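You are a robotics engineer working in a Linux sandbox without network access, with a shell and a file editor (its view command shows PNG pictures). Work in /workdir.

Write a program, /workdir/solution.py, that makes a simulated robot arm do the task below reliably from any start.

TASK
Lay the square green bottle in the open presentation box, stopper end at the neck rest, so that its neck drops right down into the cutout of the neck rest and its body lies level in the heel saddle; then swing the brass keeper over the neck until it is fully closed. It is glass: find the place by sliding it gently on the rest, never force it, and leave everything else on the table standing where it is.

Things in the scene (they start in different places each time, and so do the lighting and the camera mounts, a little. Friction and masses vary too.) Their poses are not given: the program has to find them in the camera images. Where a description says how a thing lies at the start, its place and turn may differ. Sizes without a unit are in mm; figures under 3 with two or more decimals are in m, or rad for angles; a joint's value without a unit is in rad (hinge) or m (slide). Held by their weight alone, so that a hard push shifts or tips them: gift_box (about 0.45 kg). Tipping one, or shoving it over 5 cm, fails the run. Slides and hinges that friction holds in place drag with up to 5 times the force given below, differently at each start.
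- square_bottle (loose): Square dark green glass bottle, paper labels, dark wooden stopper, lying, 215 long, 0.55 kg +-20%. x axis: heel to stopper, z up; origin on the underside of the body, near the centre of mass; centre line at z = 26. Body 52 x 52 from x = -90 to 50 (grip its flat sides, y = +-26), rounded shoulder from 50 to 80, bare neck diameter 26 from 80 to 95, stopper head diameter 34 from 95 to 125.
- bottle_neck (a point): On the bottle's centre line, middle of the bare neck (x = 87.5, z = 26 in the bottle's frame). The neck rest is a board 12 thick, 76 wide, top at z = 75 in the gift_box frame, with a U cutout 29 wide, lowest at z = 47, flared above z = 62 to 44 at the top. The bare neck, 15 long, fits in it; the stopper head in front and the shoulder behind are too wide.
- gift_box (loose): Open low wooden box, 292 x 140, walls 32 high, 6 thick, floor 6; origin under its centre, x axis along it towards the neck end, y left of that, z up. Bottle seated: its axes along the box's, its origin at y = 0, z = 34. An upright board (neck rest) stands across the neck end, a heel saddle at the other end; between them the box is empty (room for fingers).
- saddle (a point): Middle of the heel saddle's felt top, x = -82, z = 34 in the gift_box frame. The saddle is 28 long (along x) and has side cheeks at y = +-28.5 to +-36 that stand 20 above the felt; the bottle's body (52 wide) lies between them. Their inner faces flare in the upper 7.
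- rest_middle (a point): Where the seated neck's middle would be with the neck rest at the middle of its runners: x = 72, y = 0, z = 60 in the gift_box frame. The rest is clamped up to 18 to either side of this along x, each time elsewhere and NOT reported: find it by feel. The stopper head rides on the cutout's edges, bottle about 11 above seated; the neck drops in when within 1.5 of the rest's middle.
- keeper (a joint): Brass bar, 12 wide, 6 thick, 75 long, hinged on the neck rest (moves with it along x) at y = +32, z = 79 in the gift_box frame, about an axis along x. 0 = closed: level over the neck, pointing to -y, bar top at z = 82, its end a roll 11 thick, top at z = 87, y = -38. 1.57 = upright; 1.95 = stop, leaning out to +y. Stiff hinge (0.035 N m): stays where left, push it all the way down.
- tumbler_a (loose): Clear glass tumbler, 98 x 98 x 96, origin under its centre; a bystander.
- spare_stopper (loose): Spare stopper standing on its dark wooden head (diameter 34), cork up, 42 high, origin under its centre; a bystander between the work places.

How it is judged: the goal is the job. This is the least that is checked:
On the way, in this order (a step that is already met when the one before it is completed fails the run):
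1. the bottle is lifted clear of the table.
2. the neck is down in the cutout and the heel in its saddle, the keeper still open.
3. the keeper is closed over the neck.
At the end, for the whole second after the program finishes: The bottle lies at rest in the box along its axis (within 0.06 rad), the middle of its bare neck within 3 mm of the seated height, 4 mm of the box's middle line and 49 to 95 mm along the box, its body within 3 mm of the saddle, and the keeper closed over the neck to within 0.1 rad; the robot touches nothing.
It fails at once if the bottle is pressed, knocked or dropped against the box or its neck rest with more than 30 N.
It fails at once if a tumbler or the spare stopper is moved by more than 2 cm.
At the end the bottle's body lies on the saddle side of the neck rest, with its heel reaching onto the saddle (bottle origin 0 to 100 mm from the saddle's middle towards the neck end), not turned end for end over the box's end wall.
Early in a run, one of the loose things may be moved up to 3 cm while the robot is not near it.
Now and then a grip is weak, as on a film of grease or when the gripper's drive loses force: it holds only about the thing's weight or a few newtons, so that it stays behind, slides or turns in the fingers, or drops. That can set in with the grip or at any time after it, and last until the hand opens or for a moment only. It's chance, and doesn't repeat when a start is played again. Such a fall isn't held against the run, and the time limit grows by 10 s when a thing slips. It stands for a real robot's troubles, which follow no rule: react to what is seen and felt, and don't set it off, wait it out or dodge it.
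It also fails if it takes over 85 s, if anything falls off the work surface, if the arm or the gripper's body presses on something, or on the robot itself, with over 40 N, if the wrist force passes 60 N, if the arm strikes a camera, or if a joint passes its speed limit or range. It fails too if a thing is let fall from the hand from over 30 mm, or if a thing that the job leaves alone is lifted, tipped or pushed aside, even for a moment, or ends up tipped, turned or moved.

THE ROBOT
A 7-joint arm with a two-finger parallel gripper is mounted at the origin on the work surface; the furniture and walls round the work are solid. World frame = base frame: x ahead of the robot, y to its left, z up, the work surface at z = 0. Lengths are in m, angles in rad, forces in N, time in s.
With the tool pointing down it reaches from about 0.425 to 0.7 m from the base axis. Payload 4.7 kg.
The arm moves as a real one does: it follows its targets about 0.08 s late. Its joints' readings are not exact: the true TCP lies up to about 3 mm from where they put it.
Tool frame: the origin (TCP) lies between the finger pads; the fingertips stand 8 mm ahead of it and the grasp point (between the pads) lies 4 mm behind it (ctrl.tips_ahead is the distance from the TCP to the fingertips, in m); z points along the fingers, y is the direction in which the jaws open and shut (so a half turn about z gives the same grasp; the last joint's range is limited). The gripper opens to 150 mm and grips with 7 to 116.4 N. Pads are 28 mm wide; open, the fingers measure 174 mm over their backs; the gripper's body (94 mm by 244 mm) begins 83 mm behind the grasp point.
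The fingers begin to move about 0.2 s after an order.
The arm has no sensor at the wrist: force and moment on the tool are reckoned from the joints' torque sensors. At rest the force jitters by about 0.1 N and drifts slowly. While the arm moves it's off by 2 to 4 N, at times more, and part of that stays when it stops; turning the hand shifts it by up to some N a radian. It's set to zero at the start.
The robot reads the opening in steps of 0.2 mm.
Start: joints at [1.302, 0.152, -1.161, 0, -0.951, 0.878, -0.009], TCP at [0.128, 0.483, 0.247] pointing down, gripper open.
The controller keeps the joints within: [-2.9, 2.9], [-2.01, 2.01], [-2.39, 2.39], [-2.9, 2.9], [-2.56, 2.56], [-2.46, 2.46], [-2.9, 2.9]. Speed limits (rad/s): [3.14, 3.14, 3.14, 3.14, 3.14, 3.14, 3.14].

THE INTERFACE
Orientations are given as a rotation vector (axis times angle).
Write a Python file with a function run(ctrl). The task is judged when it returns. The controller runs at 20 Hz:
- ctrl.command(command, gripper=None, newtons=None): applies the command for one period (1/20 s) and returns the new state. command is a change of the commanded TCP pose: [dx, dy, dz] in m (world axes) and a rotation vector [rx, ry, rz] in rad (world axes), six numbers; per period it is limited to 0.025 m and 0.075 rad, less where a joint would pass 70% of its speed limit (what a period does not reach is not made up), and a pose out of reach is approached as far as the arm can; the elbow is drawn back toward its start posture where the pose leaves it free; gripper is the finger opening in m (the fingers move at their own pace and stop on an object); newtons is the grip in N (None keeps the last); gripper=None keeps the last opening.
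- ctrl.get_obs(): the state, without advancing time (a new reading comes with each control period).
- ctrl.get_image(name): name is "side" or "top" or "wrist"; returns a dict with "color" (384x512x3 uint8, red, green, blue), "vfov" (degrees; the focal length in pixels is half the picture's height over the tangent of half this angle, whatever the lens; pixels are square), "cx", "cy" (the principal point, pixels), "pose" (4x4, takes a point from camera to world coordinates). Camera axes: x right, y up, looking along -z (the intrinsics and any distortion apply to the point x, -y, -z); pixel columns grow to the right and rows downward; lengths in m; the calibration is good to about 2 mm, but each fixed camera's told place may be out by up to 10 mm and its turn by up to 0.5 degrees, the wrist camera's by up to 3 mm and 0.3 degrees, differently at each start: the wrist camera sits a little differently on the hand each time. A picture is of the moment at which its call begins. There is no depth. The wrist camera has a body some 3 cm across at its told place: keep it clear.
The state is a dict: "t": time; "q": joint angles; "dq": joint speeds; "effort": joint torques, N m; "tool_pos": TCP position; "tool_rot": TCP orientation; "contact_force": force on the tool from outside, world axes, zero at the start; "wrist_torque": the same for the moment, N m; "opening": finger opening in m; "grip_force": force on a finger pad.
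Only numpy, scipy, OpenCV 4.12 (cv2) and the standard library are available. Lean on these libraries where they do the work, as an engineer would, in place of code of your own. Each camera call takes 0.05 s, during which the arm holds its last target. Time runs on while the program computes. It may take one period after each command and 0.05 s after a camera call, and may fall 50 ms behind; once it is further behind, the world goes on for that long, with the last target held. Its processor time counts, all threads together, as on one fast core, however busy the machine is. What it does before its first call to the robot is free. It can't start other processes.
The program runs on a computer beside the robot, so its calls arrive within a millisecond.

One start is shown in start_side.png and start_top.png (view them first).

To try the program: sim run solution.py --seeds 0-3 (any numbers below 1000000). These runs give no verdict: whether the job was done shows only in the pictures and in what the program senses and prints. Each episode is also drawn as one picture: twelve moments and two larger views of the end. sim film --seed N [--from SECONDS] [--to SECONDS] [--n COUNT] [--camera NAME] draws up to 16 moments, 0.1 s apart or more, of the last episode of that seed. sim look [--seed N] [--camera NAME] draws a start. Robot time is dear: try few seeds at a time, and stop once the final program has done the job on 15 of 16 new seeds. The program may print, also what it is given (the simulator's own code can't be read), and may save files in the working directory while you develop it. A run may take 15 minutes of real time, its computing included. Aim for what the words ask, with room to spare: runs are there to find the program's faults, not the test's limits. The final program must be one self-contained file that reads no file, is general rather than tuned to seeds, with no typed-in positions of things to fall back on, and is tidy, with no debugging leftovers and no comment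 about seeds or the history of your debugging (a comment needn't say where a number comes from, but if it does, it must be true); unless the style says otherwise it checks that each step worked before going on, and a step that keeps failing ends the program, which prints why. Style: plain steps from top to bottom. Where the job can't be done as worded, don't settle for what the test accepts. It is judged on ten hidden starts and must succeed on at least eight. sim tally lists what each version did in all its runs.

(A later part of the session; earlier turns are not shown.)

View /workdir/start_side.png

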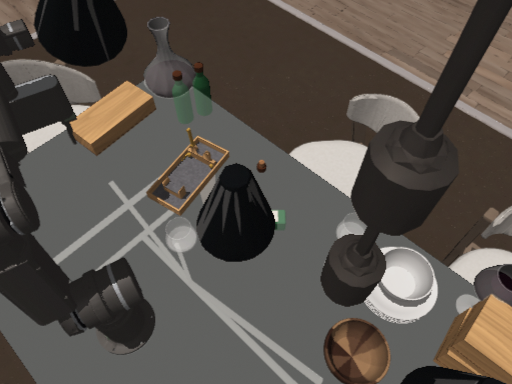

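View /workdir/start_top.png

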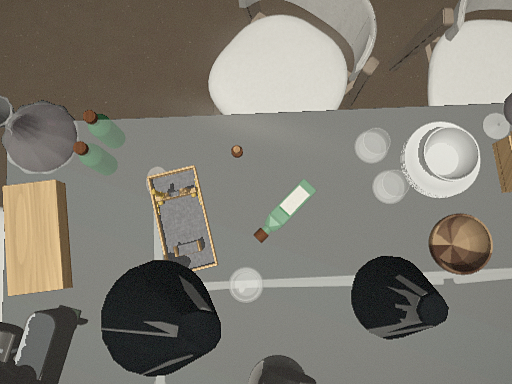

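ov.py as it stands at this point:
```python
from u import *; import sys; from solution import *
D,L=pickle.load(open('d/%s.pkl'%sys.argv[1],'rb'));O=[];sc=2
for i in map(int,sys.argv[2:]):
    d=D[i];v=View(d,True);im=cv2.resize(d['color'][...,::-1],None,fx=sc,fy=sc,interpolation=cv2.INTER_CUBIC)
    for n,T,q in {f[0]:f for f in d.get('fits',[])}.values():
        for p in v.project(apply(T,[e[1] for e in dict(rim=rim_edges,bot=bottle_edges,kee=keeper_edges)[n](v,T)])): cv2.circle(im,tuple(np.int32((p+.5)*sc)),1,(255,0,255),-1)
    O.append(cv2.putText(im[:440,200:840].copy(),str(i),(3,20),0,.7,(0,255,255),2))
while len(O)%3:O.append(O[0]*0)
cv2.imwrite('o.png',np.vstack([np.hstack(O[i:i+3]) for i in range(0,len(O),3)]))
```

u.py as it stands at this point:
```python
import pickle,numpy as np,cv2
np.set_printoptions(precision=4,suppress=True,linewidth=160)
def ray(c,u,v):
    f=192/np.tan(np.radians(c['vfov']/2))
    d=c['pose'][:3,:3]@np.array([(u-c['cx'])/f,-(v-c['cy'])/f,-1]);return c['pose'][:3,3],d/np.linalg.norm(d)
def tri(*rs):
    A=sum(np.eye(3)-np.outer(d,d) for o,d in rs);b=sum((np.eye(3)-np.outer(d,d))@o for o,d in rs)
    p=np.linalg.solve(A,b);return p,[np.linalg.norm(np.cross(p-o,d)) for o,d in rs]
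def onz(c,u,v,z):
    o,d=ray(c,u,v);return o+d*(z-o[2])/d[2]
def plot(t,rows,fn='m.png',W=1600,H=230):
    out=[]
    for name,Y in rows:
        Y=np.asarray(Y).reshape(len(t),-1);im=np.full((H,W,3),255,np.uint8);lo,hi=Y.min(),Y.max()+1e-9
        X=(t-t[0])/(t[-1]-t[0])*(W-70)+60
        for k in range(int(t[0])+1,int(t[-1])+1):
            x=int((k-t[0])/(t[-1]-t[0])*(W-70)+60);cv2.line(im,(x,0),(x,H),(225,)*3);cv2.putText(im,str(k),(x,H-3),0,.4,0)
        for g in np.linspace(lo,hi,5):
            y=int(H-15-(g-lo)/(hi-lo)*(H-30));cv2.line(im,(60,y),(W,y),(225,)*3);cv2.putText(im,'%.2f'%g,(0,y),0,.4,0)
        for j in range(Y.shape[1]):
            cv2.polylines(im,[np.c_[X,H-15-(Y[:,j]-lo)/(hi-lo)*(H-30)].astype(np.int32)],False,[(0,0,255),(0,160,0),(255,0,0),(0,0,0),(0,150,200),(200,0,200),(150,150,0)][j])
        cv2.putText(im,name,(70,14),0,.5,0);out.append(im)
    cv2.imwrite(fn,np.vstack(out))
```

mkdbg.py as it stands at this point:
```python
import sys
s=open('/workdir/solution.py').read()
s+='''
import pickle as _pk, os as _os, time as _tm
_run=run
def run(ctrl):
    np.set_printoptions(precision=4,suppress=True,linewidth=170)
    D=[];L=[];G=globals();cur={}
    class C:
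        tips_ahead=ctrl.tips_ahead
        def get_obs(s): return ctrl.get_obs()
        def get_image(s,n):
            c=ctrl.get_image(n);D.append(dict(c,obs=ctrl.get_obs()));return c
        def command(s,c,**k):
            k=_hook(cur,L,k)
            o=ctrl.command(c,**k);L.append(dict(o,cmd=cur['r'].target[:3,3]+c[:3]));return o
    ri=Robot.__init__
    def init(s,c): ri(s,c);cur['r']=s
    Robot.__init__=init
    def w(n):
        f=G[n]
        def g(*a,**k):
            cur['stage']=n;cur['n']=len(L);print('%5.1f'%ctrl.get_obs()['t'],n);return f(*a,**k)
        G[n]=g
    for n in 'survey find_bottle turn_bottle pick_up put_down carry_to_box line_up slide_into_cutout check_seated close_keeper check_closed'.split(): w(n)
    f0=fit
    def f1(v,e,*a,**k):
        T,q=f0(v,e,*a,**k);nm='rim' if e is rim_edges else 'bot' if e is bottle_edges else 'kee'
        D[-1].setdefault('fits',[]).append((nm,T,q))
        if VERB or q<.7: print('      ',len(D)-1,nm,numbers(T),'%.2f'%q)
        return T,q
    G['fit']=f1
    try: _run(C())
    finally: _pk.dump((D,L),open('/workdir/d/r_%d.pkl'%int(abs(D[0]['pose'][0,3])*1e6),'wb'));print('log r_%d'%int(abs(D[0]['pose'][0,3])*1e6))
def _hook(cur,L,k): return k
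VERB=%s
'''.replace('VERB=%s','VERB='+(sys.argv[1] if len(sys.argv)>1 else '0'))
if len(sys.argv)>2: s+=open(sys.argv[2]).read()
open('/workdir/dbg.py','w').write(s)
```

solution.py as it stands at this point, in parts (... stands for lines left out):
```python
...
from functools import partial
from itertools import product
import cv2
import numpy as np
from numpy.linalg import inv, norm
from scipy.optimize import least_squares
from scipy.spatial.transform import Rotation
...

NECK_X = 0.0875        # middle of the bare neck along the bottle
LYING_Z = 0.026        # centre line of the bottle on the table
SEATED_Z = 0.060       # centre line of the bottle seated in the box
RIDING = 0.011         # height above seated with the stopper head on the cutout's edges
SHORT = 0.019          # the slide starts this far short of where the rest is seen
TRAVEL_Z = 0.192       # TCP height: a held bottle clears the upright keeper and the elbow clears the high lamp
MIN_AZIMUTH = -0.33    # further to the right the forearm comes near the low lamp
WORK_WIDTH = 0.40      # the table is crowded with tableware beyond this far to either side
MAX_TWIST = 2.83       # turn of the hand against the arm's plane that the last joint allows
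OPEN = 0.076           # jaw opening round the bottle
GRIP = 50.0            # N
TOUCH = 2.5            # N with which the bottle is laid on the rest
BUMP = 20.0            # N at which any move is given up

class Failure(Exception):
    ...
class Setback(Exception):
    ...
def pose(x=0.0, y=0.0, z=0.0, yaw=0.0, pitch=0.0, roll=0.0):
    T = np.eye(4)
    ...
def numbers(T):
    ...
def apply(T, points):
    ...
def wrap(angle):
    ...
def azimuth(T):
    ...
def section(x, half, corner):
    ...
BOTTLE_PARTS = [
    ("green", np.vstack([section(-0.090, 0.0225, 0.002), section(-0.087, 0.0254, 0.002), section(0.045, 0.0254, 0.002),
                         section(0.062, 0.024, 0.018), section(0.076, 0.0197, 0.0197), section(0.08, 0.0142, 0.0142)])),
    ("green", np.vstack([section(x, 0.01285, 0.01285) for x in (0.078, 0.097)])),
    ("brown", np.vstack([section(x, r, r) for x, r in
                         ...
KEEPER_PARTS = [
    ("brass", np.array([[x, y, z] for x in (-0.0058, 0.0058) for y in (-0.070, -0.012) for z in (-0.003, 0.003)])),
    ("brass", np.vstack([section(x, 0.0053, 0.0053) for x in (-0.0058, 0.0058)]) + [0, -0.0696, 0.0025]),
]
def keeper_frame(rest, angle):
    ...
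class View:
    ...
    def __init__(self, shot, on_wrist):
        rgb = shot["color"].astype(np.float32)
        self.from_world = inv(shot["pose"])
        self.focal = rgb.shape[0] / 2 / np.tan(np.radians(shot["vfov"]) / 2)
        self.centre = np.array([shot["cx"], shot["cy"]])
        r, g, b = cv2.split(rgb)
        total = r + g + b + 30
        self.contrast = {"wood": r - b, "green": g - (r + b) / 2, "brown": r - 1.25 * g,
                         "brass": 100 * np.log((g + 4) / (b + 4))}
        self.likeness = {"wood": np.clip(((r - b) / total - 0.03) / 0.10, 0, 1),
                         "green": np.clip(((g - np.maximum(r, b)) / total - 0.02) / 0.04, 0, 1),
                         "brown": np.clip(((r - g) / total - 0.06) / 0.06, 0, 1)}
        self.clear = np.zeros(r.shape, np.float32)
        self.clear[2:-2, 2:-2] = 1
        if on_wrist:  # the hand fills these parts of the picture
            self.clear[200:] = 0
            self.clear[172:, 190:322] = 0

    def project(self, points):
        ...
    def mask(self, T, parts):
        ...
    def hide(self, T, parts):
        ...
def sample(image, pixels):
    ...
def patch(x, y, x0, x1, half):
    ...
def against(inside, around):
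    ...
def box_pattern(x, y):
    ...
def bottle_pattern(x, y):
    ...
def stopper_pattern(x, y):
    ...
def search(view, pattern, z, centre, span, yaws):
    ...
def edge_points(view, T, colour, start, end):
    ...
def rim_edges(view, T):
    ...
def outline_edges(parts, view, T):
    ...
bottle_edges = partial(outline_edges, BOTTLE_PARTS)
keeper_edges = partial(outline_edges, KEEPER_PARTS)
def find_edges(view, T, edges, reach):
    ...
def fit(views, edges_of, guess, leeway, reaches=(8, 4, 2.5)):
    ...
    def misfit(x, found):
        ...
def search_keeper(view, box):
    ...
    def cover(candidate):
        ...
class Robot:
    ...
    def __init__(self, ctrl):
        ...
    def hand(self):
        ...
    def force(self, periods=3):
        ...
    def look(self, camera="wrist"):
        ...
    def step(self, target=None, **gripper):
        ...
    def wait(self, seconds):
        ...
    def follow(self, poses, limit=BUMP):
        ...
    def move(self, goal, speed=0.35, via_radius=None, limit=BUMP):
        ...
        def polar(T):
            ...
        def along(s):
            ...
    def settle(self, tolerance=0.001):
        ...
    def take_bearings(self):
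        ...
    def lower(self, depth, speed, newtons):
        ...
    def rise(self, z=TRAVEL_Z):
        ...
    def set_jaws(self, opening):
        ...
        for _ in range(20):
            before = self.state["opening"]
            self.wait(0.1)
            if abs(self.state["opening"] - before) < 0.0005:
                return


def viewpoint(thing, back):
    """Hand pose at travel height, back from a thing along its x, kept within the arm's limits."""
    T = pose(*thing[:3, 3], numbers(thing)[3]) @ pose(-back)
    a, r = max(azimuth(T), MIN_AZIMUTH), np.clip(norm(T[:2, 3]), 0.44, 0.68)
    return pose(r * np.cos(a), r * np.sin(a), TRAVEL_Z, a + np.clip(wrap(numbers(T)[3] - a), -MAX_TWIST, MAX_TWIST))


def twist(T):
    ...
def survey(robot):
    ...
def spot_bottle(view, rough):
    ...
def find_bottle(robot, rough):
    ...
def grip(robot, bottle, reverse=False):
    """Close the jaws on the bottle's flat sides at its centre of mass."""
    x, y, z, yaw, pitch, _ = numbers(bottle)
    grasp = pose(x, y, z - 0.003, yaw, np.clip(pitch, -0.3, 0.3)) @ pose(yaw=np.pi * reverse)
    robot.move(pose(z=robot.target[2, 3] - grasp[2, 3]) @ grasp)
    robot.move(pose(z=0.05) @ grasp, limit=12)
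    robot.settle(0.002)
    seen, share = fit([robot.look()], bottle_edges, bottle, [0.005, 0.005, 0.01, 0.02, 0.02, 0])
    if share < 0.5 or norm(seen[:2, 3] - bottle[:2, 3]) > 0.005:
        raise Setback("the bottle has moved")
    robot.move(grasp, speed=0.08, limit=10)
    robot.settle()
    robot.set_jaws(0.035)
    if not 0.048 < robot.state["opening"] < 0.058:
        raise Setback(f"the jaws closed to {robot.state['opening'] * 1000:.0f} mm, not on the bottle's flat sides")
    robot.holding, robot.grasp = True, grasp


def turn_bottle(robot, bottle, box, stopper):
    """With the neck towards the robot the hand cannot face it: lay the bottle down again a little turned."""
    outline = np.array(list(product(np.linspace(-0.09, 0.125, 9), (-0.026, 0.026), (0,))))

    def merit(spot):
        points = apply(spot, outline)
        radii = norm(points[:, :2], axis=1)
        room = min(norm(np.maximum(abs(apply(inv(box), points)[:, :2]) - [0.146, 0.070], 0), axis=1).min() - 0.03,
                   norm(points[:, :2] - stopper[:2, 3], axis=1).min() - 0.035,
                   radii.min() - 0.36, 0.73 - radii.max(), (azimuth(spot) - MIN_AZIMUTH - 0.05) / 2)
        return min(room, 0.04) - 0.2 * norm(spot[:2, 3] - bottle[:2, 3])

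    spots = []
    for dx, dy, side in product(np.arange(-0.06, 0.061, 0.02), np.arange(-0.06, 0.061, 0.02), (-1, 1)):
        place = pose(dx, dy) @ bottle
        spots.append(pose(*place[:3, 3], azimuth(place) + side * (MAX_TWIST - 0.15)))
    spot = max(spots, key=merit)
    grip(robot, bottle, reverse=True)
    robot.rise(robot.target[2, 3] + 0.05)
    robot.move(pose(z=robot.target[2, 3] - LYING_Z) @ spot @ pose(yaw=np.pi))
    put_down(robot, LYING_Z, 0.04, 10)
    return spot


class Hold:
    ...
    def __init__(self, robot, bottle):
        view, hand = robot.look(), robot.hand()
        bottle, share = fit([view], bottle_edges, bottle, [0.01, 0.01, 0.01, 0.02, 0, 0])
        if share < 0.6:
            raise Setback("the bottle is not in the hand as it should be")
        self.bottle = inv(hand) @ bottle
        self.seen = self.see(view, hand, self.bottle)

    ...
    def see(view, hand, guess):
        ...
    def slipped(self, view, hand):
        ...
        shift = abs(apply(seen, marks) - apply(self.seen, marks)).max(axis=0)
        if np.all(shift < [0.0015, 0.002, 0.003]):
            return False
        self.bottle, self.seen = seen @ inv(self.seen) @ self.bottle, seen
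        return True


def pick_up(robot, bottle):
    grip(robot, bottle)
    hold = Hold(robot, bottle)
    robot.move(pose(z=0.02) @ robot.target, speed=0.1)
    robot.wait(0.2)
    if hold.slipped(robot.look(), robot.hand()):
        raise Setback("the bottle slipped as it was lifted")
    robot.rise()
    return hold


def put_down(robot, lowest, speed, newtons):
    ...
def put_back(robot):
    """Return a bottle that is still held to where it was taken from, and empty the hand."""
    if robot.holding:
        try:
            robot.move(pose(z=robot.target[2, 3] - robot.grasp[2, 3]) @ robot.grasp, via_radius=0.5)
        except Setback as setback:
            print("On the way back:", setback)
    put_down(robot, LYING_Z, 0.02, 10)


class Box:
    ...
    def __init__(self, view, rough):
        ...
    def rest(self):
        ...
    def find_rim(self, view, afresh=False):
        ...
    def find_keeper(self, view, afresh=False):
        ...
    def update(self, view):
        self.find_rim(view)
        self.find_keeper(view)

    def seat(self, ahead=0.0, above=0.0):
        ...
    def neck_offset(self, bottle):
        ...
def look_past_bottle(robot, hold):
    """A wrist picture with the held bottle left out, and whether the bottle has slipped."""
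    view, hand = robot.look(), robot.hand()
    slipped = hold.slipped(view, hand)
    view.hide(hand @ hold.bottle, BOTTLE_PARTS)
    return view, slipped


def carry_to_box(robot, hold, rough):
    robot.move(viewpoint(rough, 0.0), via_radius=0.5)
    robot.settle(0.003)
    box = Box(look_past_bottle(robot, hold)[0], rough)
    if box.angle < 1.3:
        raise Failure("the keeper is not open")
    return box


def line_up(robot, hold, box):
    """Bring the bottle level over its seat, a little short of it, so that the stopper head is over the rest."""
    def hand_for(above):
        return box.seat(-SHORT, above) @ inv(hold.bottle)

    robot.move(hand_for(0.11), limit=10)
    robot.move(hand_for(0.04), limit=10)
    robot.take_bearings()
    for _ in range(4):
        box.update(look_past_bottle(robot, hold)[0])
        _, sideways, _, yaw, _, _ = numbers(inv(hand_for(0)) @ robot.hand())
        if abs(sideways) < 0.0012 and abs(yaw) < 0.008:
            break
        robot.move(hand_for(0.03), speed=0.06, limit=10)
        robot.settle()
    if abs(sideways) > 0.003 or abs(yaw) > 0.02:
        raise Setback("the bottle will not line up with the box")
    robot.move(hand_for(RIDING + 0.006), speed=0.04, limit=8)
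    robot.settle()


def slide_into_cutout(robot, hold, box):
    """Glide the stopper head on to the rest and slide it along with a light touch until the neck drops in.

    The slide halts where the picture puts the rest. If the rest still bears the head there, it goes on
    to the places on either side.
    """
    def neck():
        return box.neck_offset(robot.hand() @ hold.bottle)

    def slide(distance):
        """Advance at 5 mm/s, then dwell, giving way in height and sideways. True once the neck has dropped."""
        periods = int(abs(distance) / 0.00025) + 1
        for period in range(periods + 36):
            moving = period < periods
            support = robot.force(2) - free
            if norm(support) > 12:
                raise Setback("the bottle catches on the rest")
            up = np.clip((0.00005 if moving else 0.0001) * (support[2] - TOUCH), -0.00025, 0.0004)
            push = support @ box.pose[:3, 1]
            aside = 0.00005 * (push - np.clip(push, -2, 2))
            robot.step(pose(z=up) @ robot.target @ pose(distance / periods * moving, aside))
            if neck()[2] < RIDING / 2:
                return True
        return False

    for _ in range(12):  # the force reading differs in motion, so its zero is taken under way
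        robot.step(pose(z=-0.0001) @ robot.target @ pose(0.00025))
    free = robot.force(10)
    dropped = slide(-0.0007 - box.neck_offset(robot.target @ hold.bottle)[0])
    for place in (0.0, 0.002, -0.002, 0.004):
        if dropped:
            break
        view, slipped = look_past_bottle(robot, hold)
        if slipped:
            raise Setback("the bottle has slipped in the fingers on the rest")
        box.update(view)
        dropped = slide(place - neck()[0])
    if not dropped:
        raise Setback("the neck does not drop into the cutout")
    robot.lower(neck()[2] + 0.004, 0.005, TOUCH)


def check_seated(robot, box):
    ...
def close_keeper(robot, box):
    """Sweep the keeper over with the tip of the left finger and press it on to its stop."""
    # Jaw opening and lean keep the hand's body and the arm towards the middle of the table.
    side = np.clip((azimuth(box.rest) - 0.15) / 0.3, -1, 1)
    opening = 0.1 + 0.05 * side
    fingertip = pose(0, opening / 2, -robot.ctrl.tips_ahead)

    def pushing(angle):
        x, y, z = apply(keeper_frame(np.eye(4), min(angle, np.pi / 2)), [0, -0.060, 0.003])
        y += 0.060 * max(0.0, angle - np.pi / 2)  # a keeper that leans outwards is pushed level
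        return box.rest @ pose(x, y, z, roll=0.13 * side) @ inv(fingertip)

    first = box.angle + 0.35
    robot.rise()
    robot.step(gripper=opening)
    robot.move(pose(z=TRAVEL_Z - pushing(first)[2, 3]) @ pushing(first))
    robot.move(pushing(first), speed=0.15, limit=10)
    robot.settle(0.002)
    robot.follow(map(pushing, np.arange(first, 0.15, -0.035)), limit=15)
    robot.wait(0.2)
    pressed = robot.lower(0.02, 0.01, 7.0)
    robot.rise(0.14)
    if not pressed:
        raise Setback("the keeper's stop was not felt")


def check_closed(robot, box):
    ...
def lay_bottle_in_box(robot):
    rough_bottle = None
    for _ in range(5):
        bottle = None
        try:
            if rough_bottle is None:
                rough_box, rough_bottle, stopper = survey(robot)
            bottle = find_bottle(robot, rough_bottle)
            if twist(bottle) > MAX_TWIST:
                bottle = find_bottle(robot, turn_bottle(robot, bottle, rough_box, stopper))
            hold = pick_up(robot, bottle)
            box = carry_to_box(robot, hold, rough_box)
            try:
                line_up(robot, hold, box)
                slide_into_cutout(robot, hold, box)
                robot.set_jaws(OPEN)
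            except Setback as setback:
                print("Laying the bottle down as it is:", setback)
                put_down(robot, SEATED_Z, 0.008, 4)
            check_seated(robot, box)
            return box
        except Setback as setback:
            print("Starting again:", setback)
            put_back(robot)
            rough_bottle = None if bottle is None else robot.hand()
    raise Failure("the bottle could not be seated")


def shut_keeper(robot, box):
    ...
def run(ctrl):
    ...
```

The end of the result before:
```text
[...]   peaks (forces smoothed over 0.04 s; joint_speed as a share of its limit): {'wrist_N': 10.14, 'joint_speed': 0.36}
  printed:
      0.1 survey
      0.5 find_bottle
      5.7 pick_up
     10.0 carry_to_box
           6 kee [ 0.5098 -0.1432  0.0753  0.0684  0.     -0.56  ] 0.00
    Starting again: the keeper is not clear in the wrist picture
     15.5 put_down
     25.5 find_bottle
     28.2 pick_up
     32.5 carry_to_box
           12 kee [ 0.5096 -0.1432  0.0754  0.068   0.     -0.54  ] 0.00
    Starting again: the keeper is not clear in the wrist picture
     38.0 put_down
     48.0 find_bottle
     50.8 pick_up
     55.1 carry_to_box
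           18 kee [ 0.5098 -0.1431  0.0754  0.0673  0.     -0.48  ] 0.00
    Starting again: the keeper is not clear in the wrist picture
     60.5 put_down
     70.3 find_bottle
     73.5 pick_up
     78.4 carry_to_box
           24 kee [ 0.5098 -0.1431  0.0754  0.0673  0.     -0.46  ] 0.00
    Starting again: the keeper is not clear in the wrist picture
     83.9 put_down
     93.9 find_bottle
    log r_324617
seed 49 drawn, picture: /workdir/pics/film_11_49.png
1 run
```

```bash
cd /workdir; python3 ov.py r_324617 4 5 6 10 11 12; python3 -c "
from u import *
D,L=pickle.load(open('d/r_307136.pkl','rb'))
for o in L[-12::2]:print(o['t'],o['tool_pos'],o['q'],o['contact_force'])
D,L=pickle.load(open('d/r_324617.pkl','rb'))
from solution import *
for i in range(1,13):
  o=D[i]['obs'];T=pose(*o['tool_pos']);T[:3,:3]=Rotation.from_rotvec(o['tool_rot']).as_matrix();T=T@pose(yaw=np.pi,roll=np.pi)
  for f in D[i].get('fits',[]):print(i,f[0],numbers(inv(T)@f[1]),f[2],D[i]['obs']['tool_pos'])
"; sim film --seed 30 --from 29.2 --to 29.8 --n 4 --camera top
```

View /workdir/o.png

```text
29.275 [ 0.526  -0.1803  0.1437] [-0.2585  0.265  -1.2835 -0.1013 -0.8481  0.7023 -0.3115] [ 2.2749 -0.2757 -0.6793]
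29.375 [ 0.5048 -0.1732  0.1439] [-0.2712  0.2136 -1.3382 -0.0822 -0.8677  0.6875 -0.324 ] [2.0485 1.6191 0.3796]
29.475 [ 0.4814 -0.1651  0.1442] [-0.2865  0.1566 -1.3969 -0.0609 -0.8894  0.6732 -0.3393] [ 2.252   0.4982 -0.5206]
29.575 [ 0.4577 -0.1569  0.1444] [-0.3031  0.1005 -1.4531 -0.0399 -0.9115  0.6617 -0.356 ] [-0.9522 -0.9198 -0.12  ]
29.675 [ 0.4384 -0.1502  0.1446] [-0.3191  0.0515 -1.5004 -0.0217 -0.9307  0.6498 -0.3719] [0.4382 1.4972 0.1855]
29.775 [ 0.4241 -0.1453  0.1447] [-0.3317  0.0159 -1.5341 -0.0086 -0.945   0.6426 -0.3841] [0.2113 2.1742 0.9583]
1 bot [ 0.0536  0.0063 -0.1742 -0.0007  0.0374  0.0057] 1.0 [0.672  0.075  0.1966]
2 bot [-0.0018 -0.0001 -0.1296 -0.0015  0.0042 -0.0007] 1.0 [0.6247 0.1066 0.1524]
2 bot [-0.0018 -0.0001 -0.1264 -0.0015  0.0018 -0.0007] 1.0 [0.6247 0.1066 0.1524]
3 bot [-0.0009 -0.0004 -0.0507 -0.0005 -0.0063 -0.0003] 0.9797979797979798 [0.6251 0.1059 0.0727]
4 bot [-0.0007 -0.001   0.0026 -0.0006  0.0007 -0.0011] 0.9719626168224299 [0.6253 0.1055 0.0223]
4 bot [-0.0007 -0.001   0.003  -0.0007  0.0043 -0.0011] 0.9626168224299065 [0.6253 0.1055 0.0223]
5 bot [-0.0016 -0.002   0.0028 -0.0007  0.0069 -0.0039] 0.9719626168224299 [0.6236 0.1053 0.0403]
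6 bot [-0.0008 -0.0015  0.0004  0.0008 -0.0195 -0.0011] 0.9345794392523364 [ 0.4879 -0.1663  0.1916]
6 rim [-0.0181 -0.0107 -0.1953 -0.0077  0.0021 -0.002 ] 0.9367088607594937 [ 0.4879 -0.1663  0.1916]
6 kee [ 0.0233  0.0211 -0.1165 -0.0077  0.0021 -0.562 ] 0.0 [ 0.4879 -0.1663  0.1916]
7 bot [ 0.0506  0.0007 -0.1692 -0.0002  0.0227  0.0001] 1.0 [0.6651 0.075  0.192 ]
8 bot [-0.0003 -0.0008 -0.1295  0.0008  0.003  -0.001 ] 1.0 [0.6252 0.1059 0.1523]
8 bot [-0.0003 -0.0008 -0.1263  0.0009  0.0008 -0.001 ] 1.0 [0.6252 0.1059 0.1523]
9 bot [-0.0003 -0.0004 -0.05   -0.001  -0.0027 -0.0004] 0.9900990099009901 [0.6255 0.1062 0.0728]
10 bot [-0.0001 -0.001   0.0025 -0.0009 -0.0004 -0.0011] 0.9626168224299065 [0.6258 0.1058 0.0223]
10 bot [-0.0001 -0.001   0.0028 -0.0011  0.0021 -0.0011] 0.9532710280373832 [0.6258 0.1058 0.0223]
11 bot [-0.0011 -0.0021  0.0038 -0.0014  0.0111 -0.0041] 0.9439252336448598 [0.6247 0.1056 0.0404]
12 bot [ 0.0001 -0.0015 -0.0004  0.0011 -0.0269 -0.0013] 0.9252336448598131 [ 0.4884 -0.1667  0.1918]
12 rim [-0.0186 -0.0103 -0.1954 -0.0076  0.0013 -0.0018] 0.95 [ 0.4884 -0.1667  0.1918]
12 kee [ 0.0228  0.0216 -0.1165 -0.0076  0.0013 -0.5418] 0.0 [ 0.4884 -0.1667  0.1918]
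picture: /workdir/pics/part_2_30.png
```

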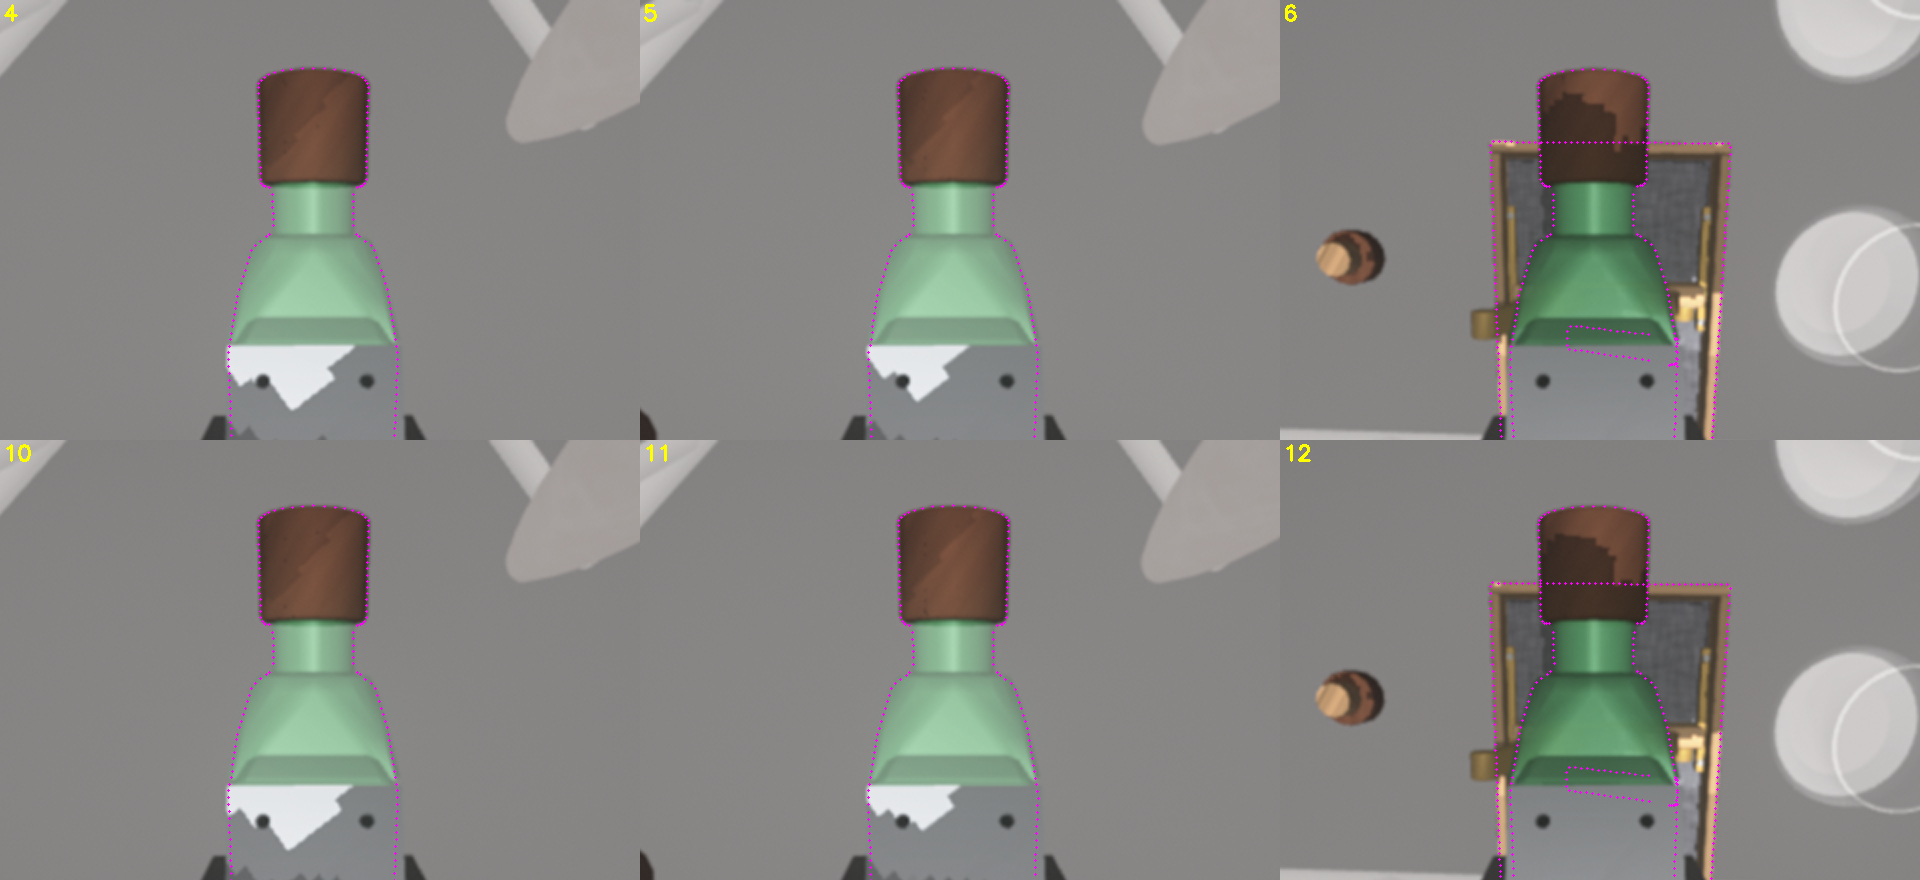

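```bash
cd /workdir; cat solution.py > p3.py; cat >> p3.py <<'E'
def run(ctrl):
    np.set_printoptions(precision=4,suppress=True,linewidth=170)
    R=Robot(ctrl);R.step(gripper=.02)
    P=lambda a,r,z:pose(r*np.cos(a),r*np.sin(a),z,0)
    R.move(P(-.1,.48,.19));R.take_bearings()
    for r,z,a0 in ((.49,.19,-.32),(.45,.19,-.22),(.42,.19,-.15),(.42,.065,-.12),(.45,.065,-.2),(.49,.065,-.3),(.49,.025,-.3),(.45,.025,-.2),(.42,.025,-.14)):
        R.move(P(a0,r,z),speed=.15);R.wait(.3);F=R.force(4);a=a0;hit=False
        while a>-.46:
            a-=.0009/r;R.step(P(a,r,z))
            if norm(R.force(2)-F)>5: hit=True;break
        print(hit,r,z,'az %.3f'%azimuth(R.hand()),R.state['tool_pos'],R.state['q'],R.force(1)-F)
        R.move(P(a+.1,r,z),speed=.15)
E
sim run p3.py --seeds 13
```

```text
seed 13: stopped at 14.18 s: the arm or the gripper's body pressed on something with over 40 N (arm wrist1 on chandelier_1_c21) (14.18 s)
  peaks (forces smoothed over 0.04 s; joint_speed as a share of its limit): {'wrist_N': 5.15, 'joint_speed': 0.24}
  printed:
    False 0.49 0.19 az -0.459 [ 0.4395 -0.2171  0.1903] [-0.4682  0.121  -1.3228  0.     -0.934   0.7633 -0.4679] [0.4691 0.0962 1.4265]
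seed 13 drawn, picture: /workdir/pics/film_12_13.png
1 run
```

```bash
cd /workdir; cat solution.py > p3.py; cat >> p3.py <<'E'
def run(ctrl):
    np.set_printoptions(precision=4,suppress=True,linewidth=170)
    R=Robot(ctrl);R.step(gripper=.02)
    P=lambda a,r,z:pose(r*np.cos(a),r*np.sin(a),z,0)
    R.move(P(-.1,.48,.19));R.take_bearings()
    for r,z,a0 in ((.45,.19,-.26),(.42,.19,-.2),(.42,.065,-.17),(.45,.065,-.22),(.49,.065,-.31),(.49,.025,-.31),(.45,.025,-.24),(.42,.025,-.2)):
        R.move(P(a0,r,z),speed=.15);R.wait(.2);a=a0;hit=False;E=[]
        while a>-.44:
            a-=.0009/r;R.step(P(a,r,z));E.append(R.state['effort'])
            if len(E)>6 and np.max(abs(E[-1]-np.mean(E[-7:-2],0))[:3])>1.5: hit=True;break
        print(hit,r,z,'az %.3f'%azimuth(R.hand()),R.state['tool_pos'],R.state['q'],np.array(E)[-5:,0],E[-1]-E[-6])
        R.move(P(a+.12,r,z),speed=.15)
E
sim run p3.py --seeds 13
```

```text
seed 13: stopped at 15.72 s: the arm or the gripper's body pressed on something with over 40 N (arm forearm on chandelier_1_c21) (15.72 s)
  peaks (forces smoothed over 0.04 s; joint_speed as a share of its limit): {'wrist_N': 6.46, 'joint_speed': 0.24}
  printed:
    True 0.45 0.19 az -0.332 [ 0.4253 -0.1468  0.19  ] [-0.3434  0.0122 -1.4313  0.0008 -0.9712  0.7268 -0.3431] [-6.8926 -6.6771 -6.6043 -6.6122 -6.8103] [ 0.7769  1.9735  0.0819 -0.3983 -0.4472  0.4097 -0.2364]
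    True 0.42 0.19 az -0.207 [ 0.411  -0.0865  0.1903] [-0.2186 -0.0695 -1.5058  0.0001 -0.9992  0.7055 -0.222 ] [-5.3396 -6.094  -5.9668 -6.0239 -6.3381] [-1.0899  2.648  -0.0455 -1.4237  0.2249 -0.1698  0.3679]
    True 0.42 0.065 az -0.182 [ 0.4136 -0.0761  0.0649] [-0.1929 -0.0073 -1.7487  0.     -0.8944  0.5045 -0.1926] [-5.8563 -6.2262 -6.2326 -6.6528 -6.5673] [-0.6364 -2.2308  1.3179 -0.343   0.4881  0.3952  0.2921]
    True 0.45 0.065 az -0.223 [ 0.4387 -0.0996  0.0648] [-0.236   0.0726 -1.6709  0.0027 -0.8652  0.533  -0.241 ] [-5.3432 -7.4099 -5.218  -5.6176 -6.4838] [-3.3373 -0.0049  0.63   -2.5697  0.3568 -0.0012  0.3009]
    True 0.49 0.065 az -0.312 [ 0.4663 -0.1504  0.0649] [-0.3219  0.1787 -1.5583  0.0007 -0.8337  0.5711 -0.3289] [-5.8419 -5.5731 -5.3963 -5.7213 -7.5008] [-5.0174  0.0062  0.9381 -1.0547 -0.5871 -0.4754  0.358 ]
seed 13 drawn, picture: /workdir/pics/film_13_13.png
1 run
```

```bash
cd /workdir; cat > t11.py <<'E'
from u import *; from solution import *; import glob
D,L=pickle.load(open('d/p2.pkl','rb'));d=D[13];o=d['obs'];print(o['tool_pos'],o['q'])
# FK fit with offsets over all logs
Q=[];P=[]
for f in glob.glob('d/r_*.pkl')+['d/p2.pkl']:
    for x in pickle.load(open(f,'rb'))[1]:
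        if abs(x['q'][3])<.003:Q.append(x['q']);P.append(x['tool_pos'])
q=np.array(Q);p=np.array(P)
a=np.c_[q[:,1],q[:,1]-q[:,2],q[:,1]-q[:,2]-q[:,4],q[:,1]-q[:,2]-q[:,4]+q[:,5]]
r=p[:,0]*np.cos(q[:,0])+p[:,1]*np.sin(q[:,0]);lat=-p[:,0]*np.sin(q[:,0])+p[:,1]*np.cos(q[:,0]);print('lat',lat.mean(),lat.std())
A=np.vstack([np.c_[np.sin(a),np.cos(a[:,:3]),0*r,1+0*r],np.c_[np.cos(a),-np.sin(a[:,:3]),1+0*r,0*r]]);x,res,*_=np.linalg.lstsq(A,np.r_[r,p[:,2]],rcond=None);print(x,np.sqrt(res/len(r)))
print(np.c_[np.hypot(p[:,0],p[:,1]),p[:,2],a][::400])
im=cv2.resize(d['color'][170:384,270:480,::-1],None,fx=5,fy=5,interpolation=cv2.INTER_CUBIC);v=View(d,False)
T=pose(yaw=o['q'][0])
for rr in np.arange(.1,.5,.05):
  for l in (-.1,-.05,0,.05):
    u=(v.project(apply(T,[rr,l,.578-(rr-.05)*.055]))-[270,170]+.5)*5;cv2.circle(im,u.astype(int),3,(0,0,255) if l else (0,255,255),-1)
for z,R in((.508,.075),(.678,.022)):
  for t in np.linspace(0,6.28,30):
    u=(v.project([.265+R*np.cos(t),-.197+R*np.sin(t),z])-[270,170]+.5)*5;cv2.circle(im,u.astype(int),2,(0,255,0),-1)
cv2.imwrite('m.png',cv2.convertScaleAbs(im,alpha=1.6))
E
python3 t11.py
```

View /workdir/m.png

```text
[ 0.4634 -0.1653  0.1141] [-0.3534  0.1386 -1.4833  0.0016 -0.8812  0.6258 -0.4313]
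lat 0.004663873454993171 0.0005192738619277003
[ 0.3416  0.3723  0.1149  0.354   0.     -0.     -0.      0.241  -0.    ] [0.]
[[0.4995 0.2436 0.1584 1.3177 2.2697 3.1496]
 [0.6345 0.0219 0.6013 1.7295 2.4435 3.1422]
 [0.6345 0.0466 0.5822 1.6795 2.408  3.1428]
 [0.6346 0.0817 0.5603 1.6075 2.3538 3.1427]
 [0.6342 0.1298 0.5386 1.5069 2.2733 3.1424]
 [0.4844 0.1534 0.1134 1.5297 2.4472 3.1409]
 [0.6254 0.0685 0.5434 1.6428 2.3924 3.144 ]
 [0.5962 0.0239 0.4968 1.7626 2.5061 3.1423]
 [0.5693 0.0615 0.3938 1.7041 2.4916 3.1425]]
```

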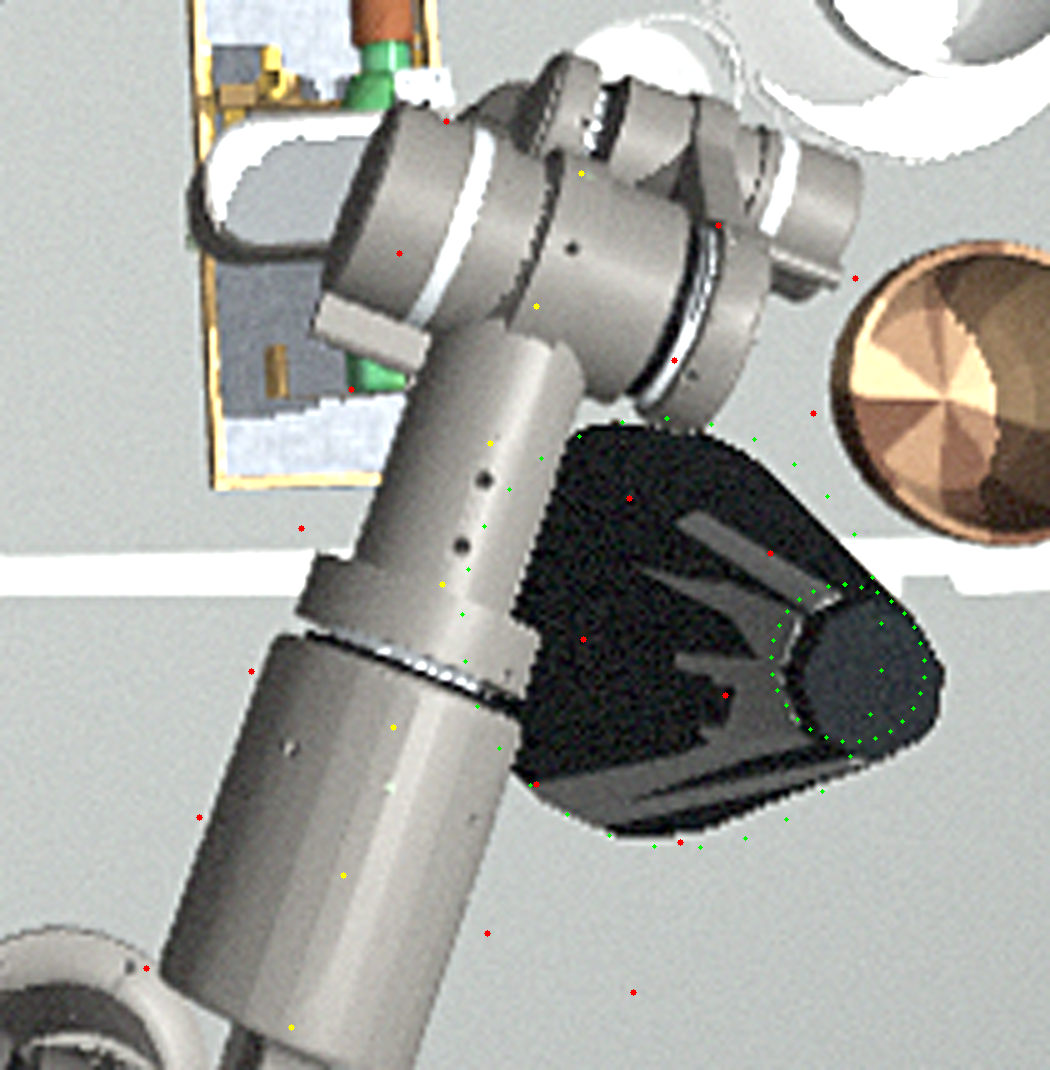

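```bash
cd /workdir; cat > t12.py <<'E'
from u import *; from solution import *; from scipy.optimize import minimize_scalar
def arm(rw,zw):
    def sol(a3):
        x,z=rw-.1149*np.sin(a3),zw-.1149*np.cos(a3)-.241;d=np.hypot(x,z);b=np.arctan2(x,z)
        a1=b-np.arccos((d*d+.3416**2-.3723**2)/(2*d*.3416));a2=b+np.arccos((d*d+.3723**2-.3416**2)/(2*d*.3723));return a1,a2,a3
    def cost(a3):
        a1,a2,a3=sol(a3);return np.sum((np.array([a1,a1-a2,a2-a3,np.pi-a3])-[.152,-1.161,-.951,.878])**2)
    return sol(minimize_scalar(cost,bounds=(1.9,2.9),method='bounded').x)
def clear(r,az,z,lamp=(.265,-.197,.508,.075)):
    a1,a2,a3=arm(r,z+.354);q1=az-.0047/r
    E=np.array([.3416*np.sin(a1),0,.241+.3416*np.cos(a1)]);u=np.array([np.sin(a2),0,np.cos(a2)]);n=np.array([np.cos(a2),0,-np.sin(a2)])
    t=np.linspace(0,2*np.pi,40)[:,None];Y=np.array([0,1,0])
    fore=np.vstack([E+s*u+(.042 if s<=.245 else .032)*(np.cos(t)*n+np.sin(t)*Y) for s in np.arange(.1,.34,.005)])
    hous=np.vstack([E+.3723*u+l*Y+.043*(np.cos(t)*n+np.sin(t)*u) for l in np.arange(-.075,0,.01)])
    def d(P):
        P=apply(pose(yaw=q1),P);rho=np.hypot(P[:,0]-lamp[0],P[:,1]-lamp[1]);h=P[:,2]-lamp[2]
        return np.maximum(np.maximum((rho-(lamp[3]-.312*h))*.955,-h),h-.17).min()*1000
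    return np.array([d(fore),d(hous)]).round(0)
if __name__=='__main__':
  print(arm(.4844,.1534+.354),arm(.5962,.0239+.354))
  for n,*p in [('HIT fore',.52,-.41,.16),('HIT hous',.444,-.33,.145),('HIT hous',.45,-.35,.19),('HIT fore',.49,-.31,.025),('ok',.49,-.459,.19),('ok',.485,-.279,.022),('ok',.482,-.35,.11),('ok',.492,-.343,.114),('ok',.471,-.308,.07),('ok',.479,-.303,.057),('ok',.49,-.312,.065),('ok',.42,-.182,.065),('ok',.45,-.332,.19)]: print(n,p,clear(*p))
  for z in (.023,.057,.1,.15,.192):
    print('z',z)
    for r in (.42,.44,.46,.48,.5,.55,.62): print('  ',r,next((round(a,2) for a in np.arange(-.05,-.55,-.01) if clear(r,a,z).min()<0),None),end='')
    print()
E
python3 t12.py
```

```text
(np.float64(0.11350528094017964), np.float64(1.530137980889757), np.float64(2.445037030707485)) (np.float64(0.49594628785579464), np.float64(1.7628592193286488), np.float64(2.5062211526087665))
HIT fore [0.52, -0.41, 0.16] [-18.  27.]
HIT hous [0.444, -0.33, 0.145] [ 13. -24.]
HIT hous [0.45, -0.35, 0.19] [ 17. -19.]
HIT fore [0.49, -0.31, 0.025] [-8. 10.]
ok [0.49, -0.459, 0.19] [-18.   2.]
ok [0.485, -0.279, 0.022] [-1. 12.]
ok [0.482, -0.35, 0.11] [-0. -5.]
ok [0.492, -0.343, 0.114] [-1.  5.]
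ok [0.471, -0.308, 0.07] [ 4. -9.]
ok [0.479, -0.303, 0.057] [-0. -3.]
ok [0.49, -0.312, 0.065] [-4.  3.]
ok [0.42, -0.182, 0.065] [39. -2.]
ok [0.45, -0.332, 0.19] [ 23. -13.]
z 0.023
   0.42 -0.21   0.44 -0.24   0.46 -0.29   0.48 -0.28   0.5 -0.28   0.55 -0.28   0.62 -0.28
z 0.057
   0.42 -0.18   0.44 -0.21   0.46 -0.25   0.48 -0.3   0.5 -0.29   0.55 -0.29   0.62 -0.28
z 0.1
   0.42 -0.2   0.44 -0.22   0.46 -0.26   0.48 -0.32   0.5 -0.32   0.55 -0.31   0.62 -0.3
z 0.15
   0.42 -0.23   0.44 -0.25   0.46 -0.29   0.48 -0.35   0.5 -0.37   0.55 -0.34   0.62 -0.32
z 0.192
   0.42 -0.26   0.44 -0.28   0.46 -0.31   0.48 -0.39   0.5 -0.41   0.55 -0.36   0.62 -0.33
```

```bash
cd /workdir; python3 - <<'E'
exec(open('ed.py').read())
rep("MIN_AZIMUTH = -0.33    # further to the right the forearm comes near the low lamp\n","")
between("def viewpoint","def twist",'''def lamp_room(hand):
    """Angle by which the arm may still swing to the right before it comes near the low lamp (< 0: too near).

    The forearm sets the limit; with the arm drawn in, the wrist's housing sets an earlier one.
    """
    wrist = hand @ pose(z=0.4)
    return azimuth(wrist) - max(-0.27, -0.20 - 2 * (norm(wrist[:2, 3]) - 0.42))


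def tilted_from_lamp(hand, most):
    """The hand tilted about its TCP, by at most the given angle, to take the wrist away from the low lamp."""
    tilt = np.clip(-1.2 * lamp_room(hand), 0, most)
    frame = pose(*hand[:3, 3], azimuth(hand))
    return frame @ pose(roll=-tilt) @ inv(frame) @ hand


def viewpoint(thing, back):
    """Hand pose at travel height, back from a thing along its x, kept within the arm's limits."""
    T = pose(*thing[:3, 3], numbers(thing)[3]) @ pose(-back)
    a, r = azimuth(T), np.clip(norm(T[:2, 3]), 0.44, 0.68)
    a -= min(0.0, lamp_room(pose(yaw=a) @ pose(r)))
    return pose(r * np.cos(a), r * np.sin(a), TRAVEL_Z, a + np.clip(wrap(numbers(T)[3] - a), -MAX_TWIST, MAX_TWIST))


''')
rep("(azimuth(spot) - MIN_AZIMUTH - 0.05) / 2)","0.02 + lamp_room(spot) / 2)")
between("def grip(","    robot.move(pose(z=robot.target[2, 3] - grasp",'''def grip(robot, bottle, offset):
    """Close the jaws on the bottle's flat sides at its centre of mass, the hand turned by offset against it."""
    x, y, z, yaw, pitch, _ = numbers(bottle)
    grasp = tilted_from_lamp(pose(x, y, z - 0.003, yaw, np.clip(pitch, -0.3, 0.3)) @ offset, 0.09)
''')
rep("    robot.move(pose(z=robot.target[2, 3] - grasp[2, 3]) @ grasp)\n    robot.move(pose(z=0.05) @ grasp, limit=12)",
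    "    robot.move(grasp @ pose(z=robot.target[2, 3] - grasp[2, 3]))\n    robot.move(grasp @ pose(z=0.05), limit=12)")
rep("grip(robot, bottle, reverse=True)","grip(robot, bottle, pose(yaw=np.pi))")
rep("@ spot @ pose(yaw=np.pi))","@ spot @ inv(bottle) @ robot.grasp)")
rep("robot.move(pose(z=robot.target[2, 3] - LYING_Z) @ spot @ inv(bottle) @ robot.grasp)","robot.move(spot @ inv(bottle) @ robot.target)")
rep('''        view, hand = robot.look(), robot.hand()
        bottle, share = fit([view], bottle_edges, bottle, [0.01''','''        view, hand = robot.look(), robot.hand()
        bottle = bottle @ pose(roll=numbers(inv(bottle) @ hand)[5] / 2)  # tilted jaws may or may not have rolled it
        bottle, share = fit([view], bottle_edges, bottle, [0.01''')
rep('''def pick_up(robot, bottle):
    grip(robot, bottle)
''','''def pick_up(robot, bottle, box):
    """Grip and lift the bottle. For a box near the low lamp the hand leans towards the neck, to keep the wrist out."""
    lean = next((a for a in (0.0, 0.08, 0.16) if lamp_room(box.seat(-SHORT) @ pose(pitch=a)) > 0), 0.24)
    grip(robot, bottle, pose(pitch=lean))
''')
rep("    put_down(robot, LYING_Z, 0.02, 10)\n",'''    put_down(robot, LYING_Z, 0.04 if robot.holding and robot.grasp[2, 3] < LYING_Z else 0.02, 10)
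''')
between("def carry_to_box","    robot.move(hand_for(0.11)",'''def find_box(robot, rough):
    robot.move(viewpoint(rough, 0.0), via_radius=0.55)
    robot.take_bearings()
    box = Box(robot.look(), rough)
    if box.angle < 1.3:
        raise Failure("the keeper is not open")
    return box


def carry_to_box(robot, hold, box):
    over_box = viewpoint(box.pose, -0.02) @ inv(hold.bottle)
    robot.move(pose(z=TRAVEL_Z - over_box[2, 3]) @ over_box, via_radius=0.5)
    robot.settle(0.003)
    box.find_rim(look_past_bottle(robot, hold)[0], afresh=True)


def line_up(robot, hold, box):
    """Bring the bottle level over its seat, a little short of it, so that the stopper head is over the rest."""
    def hand_for(above):
        seat = box.seat(-SHORT, above)
        roll = np.clip(1.2 * lamp_room(seat @ inv(hold.bottle)), -0.045, 0)  # the saddle's play allows this much
        return seat @ pose(roll=roll) @ inv(hold.bottle)

''')
rep("_, sideways, _, yaw, _, _ = numbers(inv(hand_for(0)) @ robot.hand())","_, sideways, _, yaw, _, _ = numbers(inv(box.seat()) @ robot.hand() @ hold.bottle)")
rep('''    def slide(distance):''','''    def nudge(*shift):
        robot.step(pose(*box.pose[:3, :3] @ shift) @ robot.target)

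    def slide(distance):''')
rep("robot.step(pose(z=up) @ robot.target @ pose(distance / periods * moving, aside))","nudge(distance / periods * moving, aside, up)")
rep("robot.step(pose(z=-0.0001) @ robot.target @ pose(0.00025))","nudge(0.00025, 0, -0.0001)")
rep('''    side = np.clip((azimuth(box.rest) - 0.15) / 0.3, -1, 1)
    opening = 0.1 + 0.05 * side
''','''    opening = np.interp(azimuth(box.rest), [-0.15, 0.45], [0.05, 0.15])
    lean = np.interp(azimuth(box.rest), [-0.3, 0.45], [-0.22, 0.13])
''')
rep("roll=0.13 * side","roll=lean")
rep("    rough_bottle = None\n    for","    rough_bottle = box = None\n    for")
rep('''            bottle = find_bottle(robot, rough_bottle)
''','''            if box is None:
                box = find_box(robot, rough_box)
            bottle = find_bottle(robot, rough_bottle)
''')
rep("bottle, rough_box, stopper))","bottle, box.pose, stopper))")
rep("pick_up(robot, bottle)\n            box = carry_to_box(robot, hold, rough_box)","pick_up(robot, bottle, box)\n            carry_to_box(robot, hold, box)")
rep("self.clear[172:, 190:322] = 0","self.clear[165:, 186:326] = 0")
rep('''        self.find_rim(view)
        self.find_keeper(view)
''','''        self.find_rim(view)
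        if not self.find_keeper(view):
            self.find_keeper(view, afresh=True)
''')
save()
E
sed -i "s/'survey find_bottle/'survey find_box find_bottle/" mkdbg.py; sed -i 's/if VERB or q<.7/if VERB or q<(.5 if nm=="kee" else .8)/' mkdbg.py; python3 mkdbg.py 0;  sim run dbg.py --seeds 49; sim run dbg.py --seeds 12
```

```text
seed 49: ran (33.35 s, 1.8 s of it while the program computed)
  peaks (forces smoothed over 0.04 s; joint_speed as a share of its limit): {'wrist_N': 2.9, 'joint_speed': 0.24}
  printed:
      0.1 survey
      0.3 find_box
           1 kee [ 0.5246 -0.1424  0.0765  0.0667  0.     -1.3   ] 0.00
    Starting again: the keeper is not clear in the wrist picture
      4.4 put_down
      5.0 survey
      7.8 find_box
           3 kee [ 0.5096 -0.1435  0.0761  0.0686  0.     -1.66  ] 0.00
    Starting again: the keeper is not clear in the wrist picture
     11.2 put_down
     11.8 survey
     14.6 find_box
           5 kee [ 0.5097 -0.1435  0.0761  0.0684  0.     -1.64  ] 0.00
    Starting again: the keeper is not clear in the wrist picture
     17.9 put_down
     18.5 survey
     21.3 find_box
           7 kee [ 0.5097 -0.1436  0.076   0.0688  0.     -1.62  ] 0.00
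    Starting again: the keeper is not clear in the wrist picture
     24.7 put_down
     25.3 survey
     28.1 find_box
           9 kee [ 0.5097 -0.1435  0.0762  0.0683  0.     -1.56  ] 0.00
    Starting again: the keeper is not clear in the wrist picture
     31.4 put_down
    Stopped: the bottle could not be seated
    log r_324617
seed 49 drawn, picture: /workdir/pics/film_14_49.png
1 run
seed 12: ran (46.27 s, 2.07 s of it while the program computed)
  peaks (forces smoothed over 0.04 s; joint_speed as a share of its limit): {'wrist_N': 11.64, 'joint_speed': 0.4}
  printed:
      0.1 survey
      0.4 find_box
           1 kee [ 0.495   0.3579  0.0798 -0.1559  0.     -1.64  ] 0.00
    Starting again: the keeper is not clear in the wrist picture
      2.8 put_down
      3.4 survey
      5.0 find_box
           3 kee [ 0.495   0.3578  0.0796 -0.1561  0.     -1.62  ] 0.00
    Starting again: the keeper is not clear in the wrist picture
      7.1 put_down
      7.7 survey
      9.2 find_box
           5 kee [ 0.495   0.3578  0.0796 -0.1563  0.     -1.6   ] 0.00
    Starting again: the keeper is not clear in the wrist picture
     11.3 put_down
     11.9 survey
     13.6 find_box
           7 kee [ 0.4967  0.3576  0.0798 -0.1568  0.     -1.6208] 0.44
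     15.7 find_bottle
     19.4 pick_up
     23.7 carry_to_box
     26.2 line_up
     29.2 slide_into_cutout
     35.6 check_seated
    Bottle seated: neck [-0.5 -0.3 -4. ] mm from the middle of its seat.
     36.5 close_keeper
     43.4 check_closed
    Keeper closed: -0.02 rad.
    log r_322223
seed 12 drawn, picture: /workdir/pics/film_15_12.png
1 run
```

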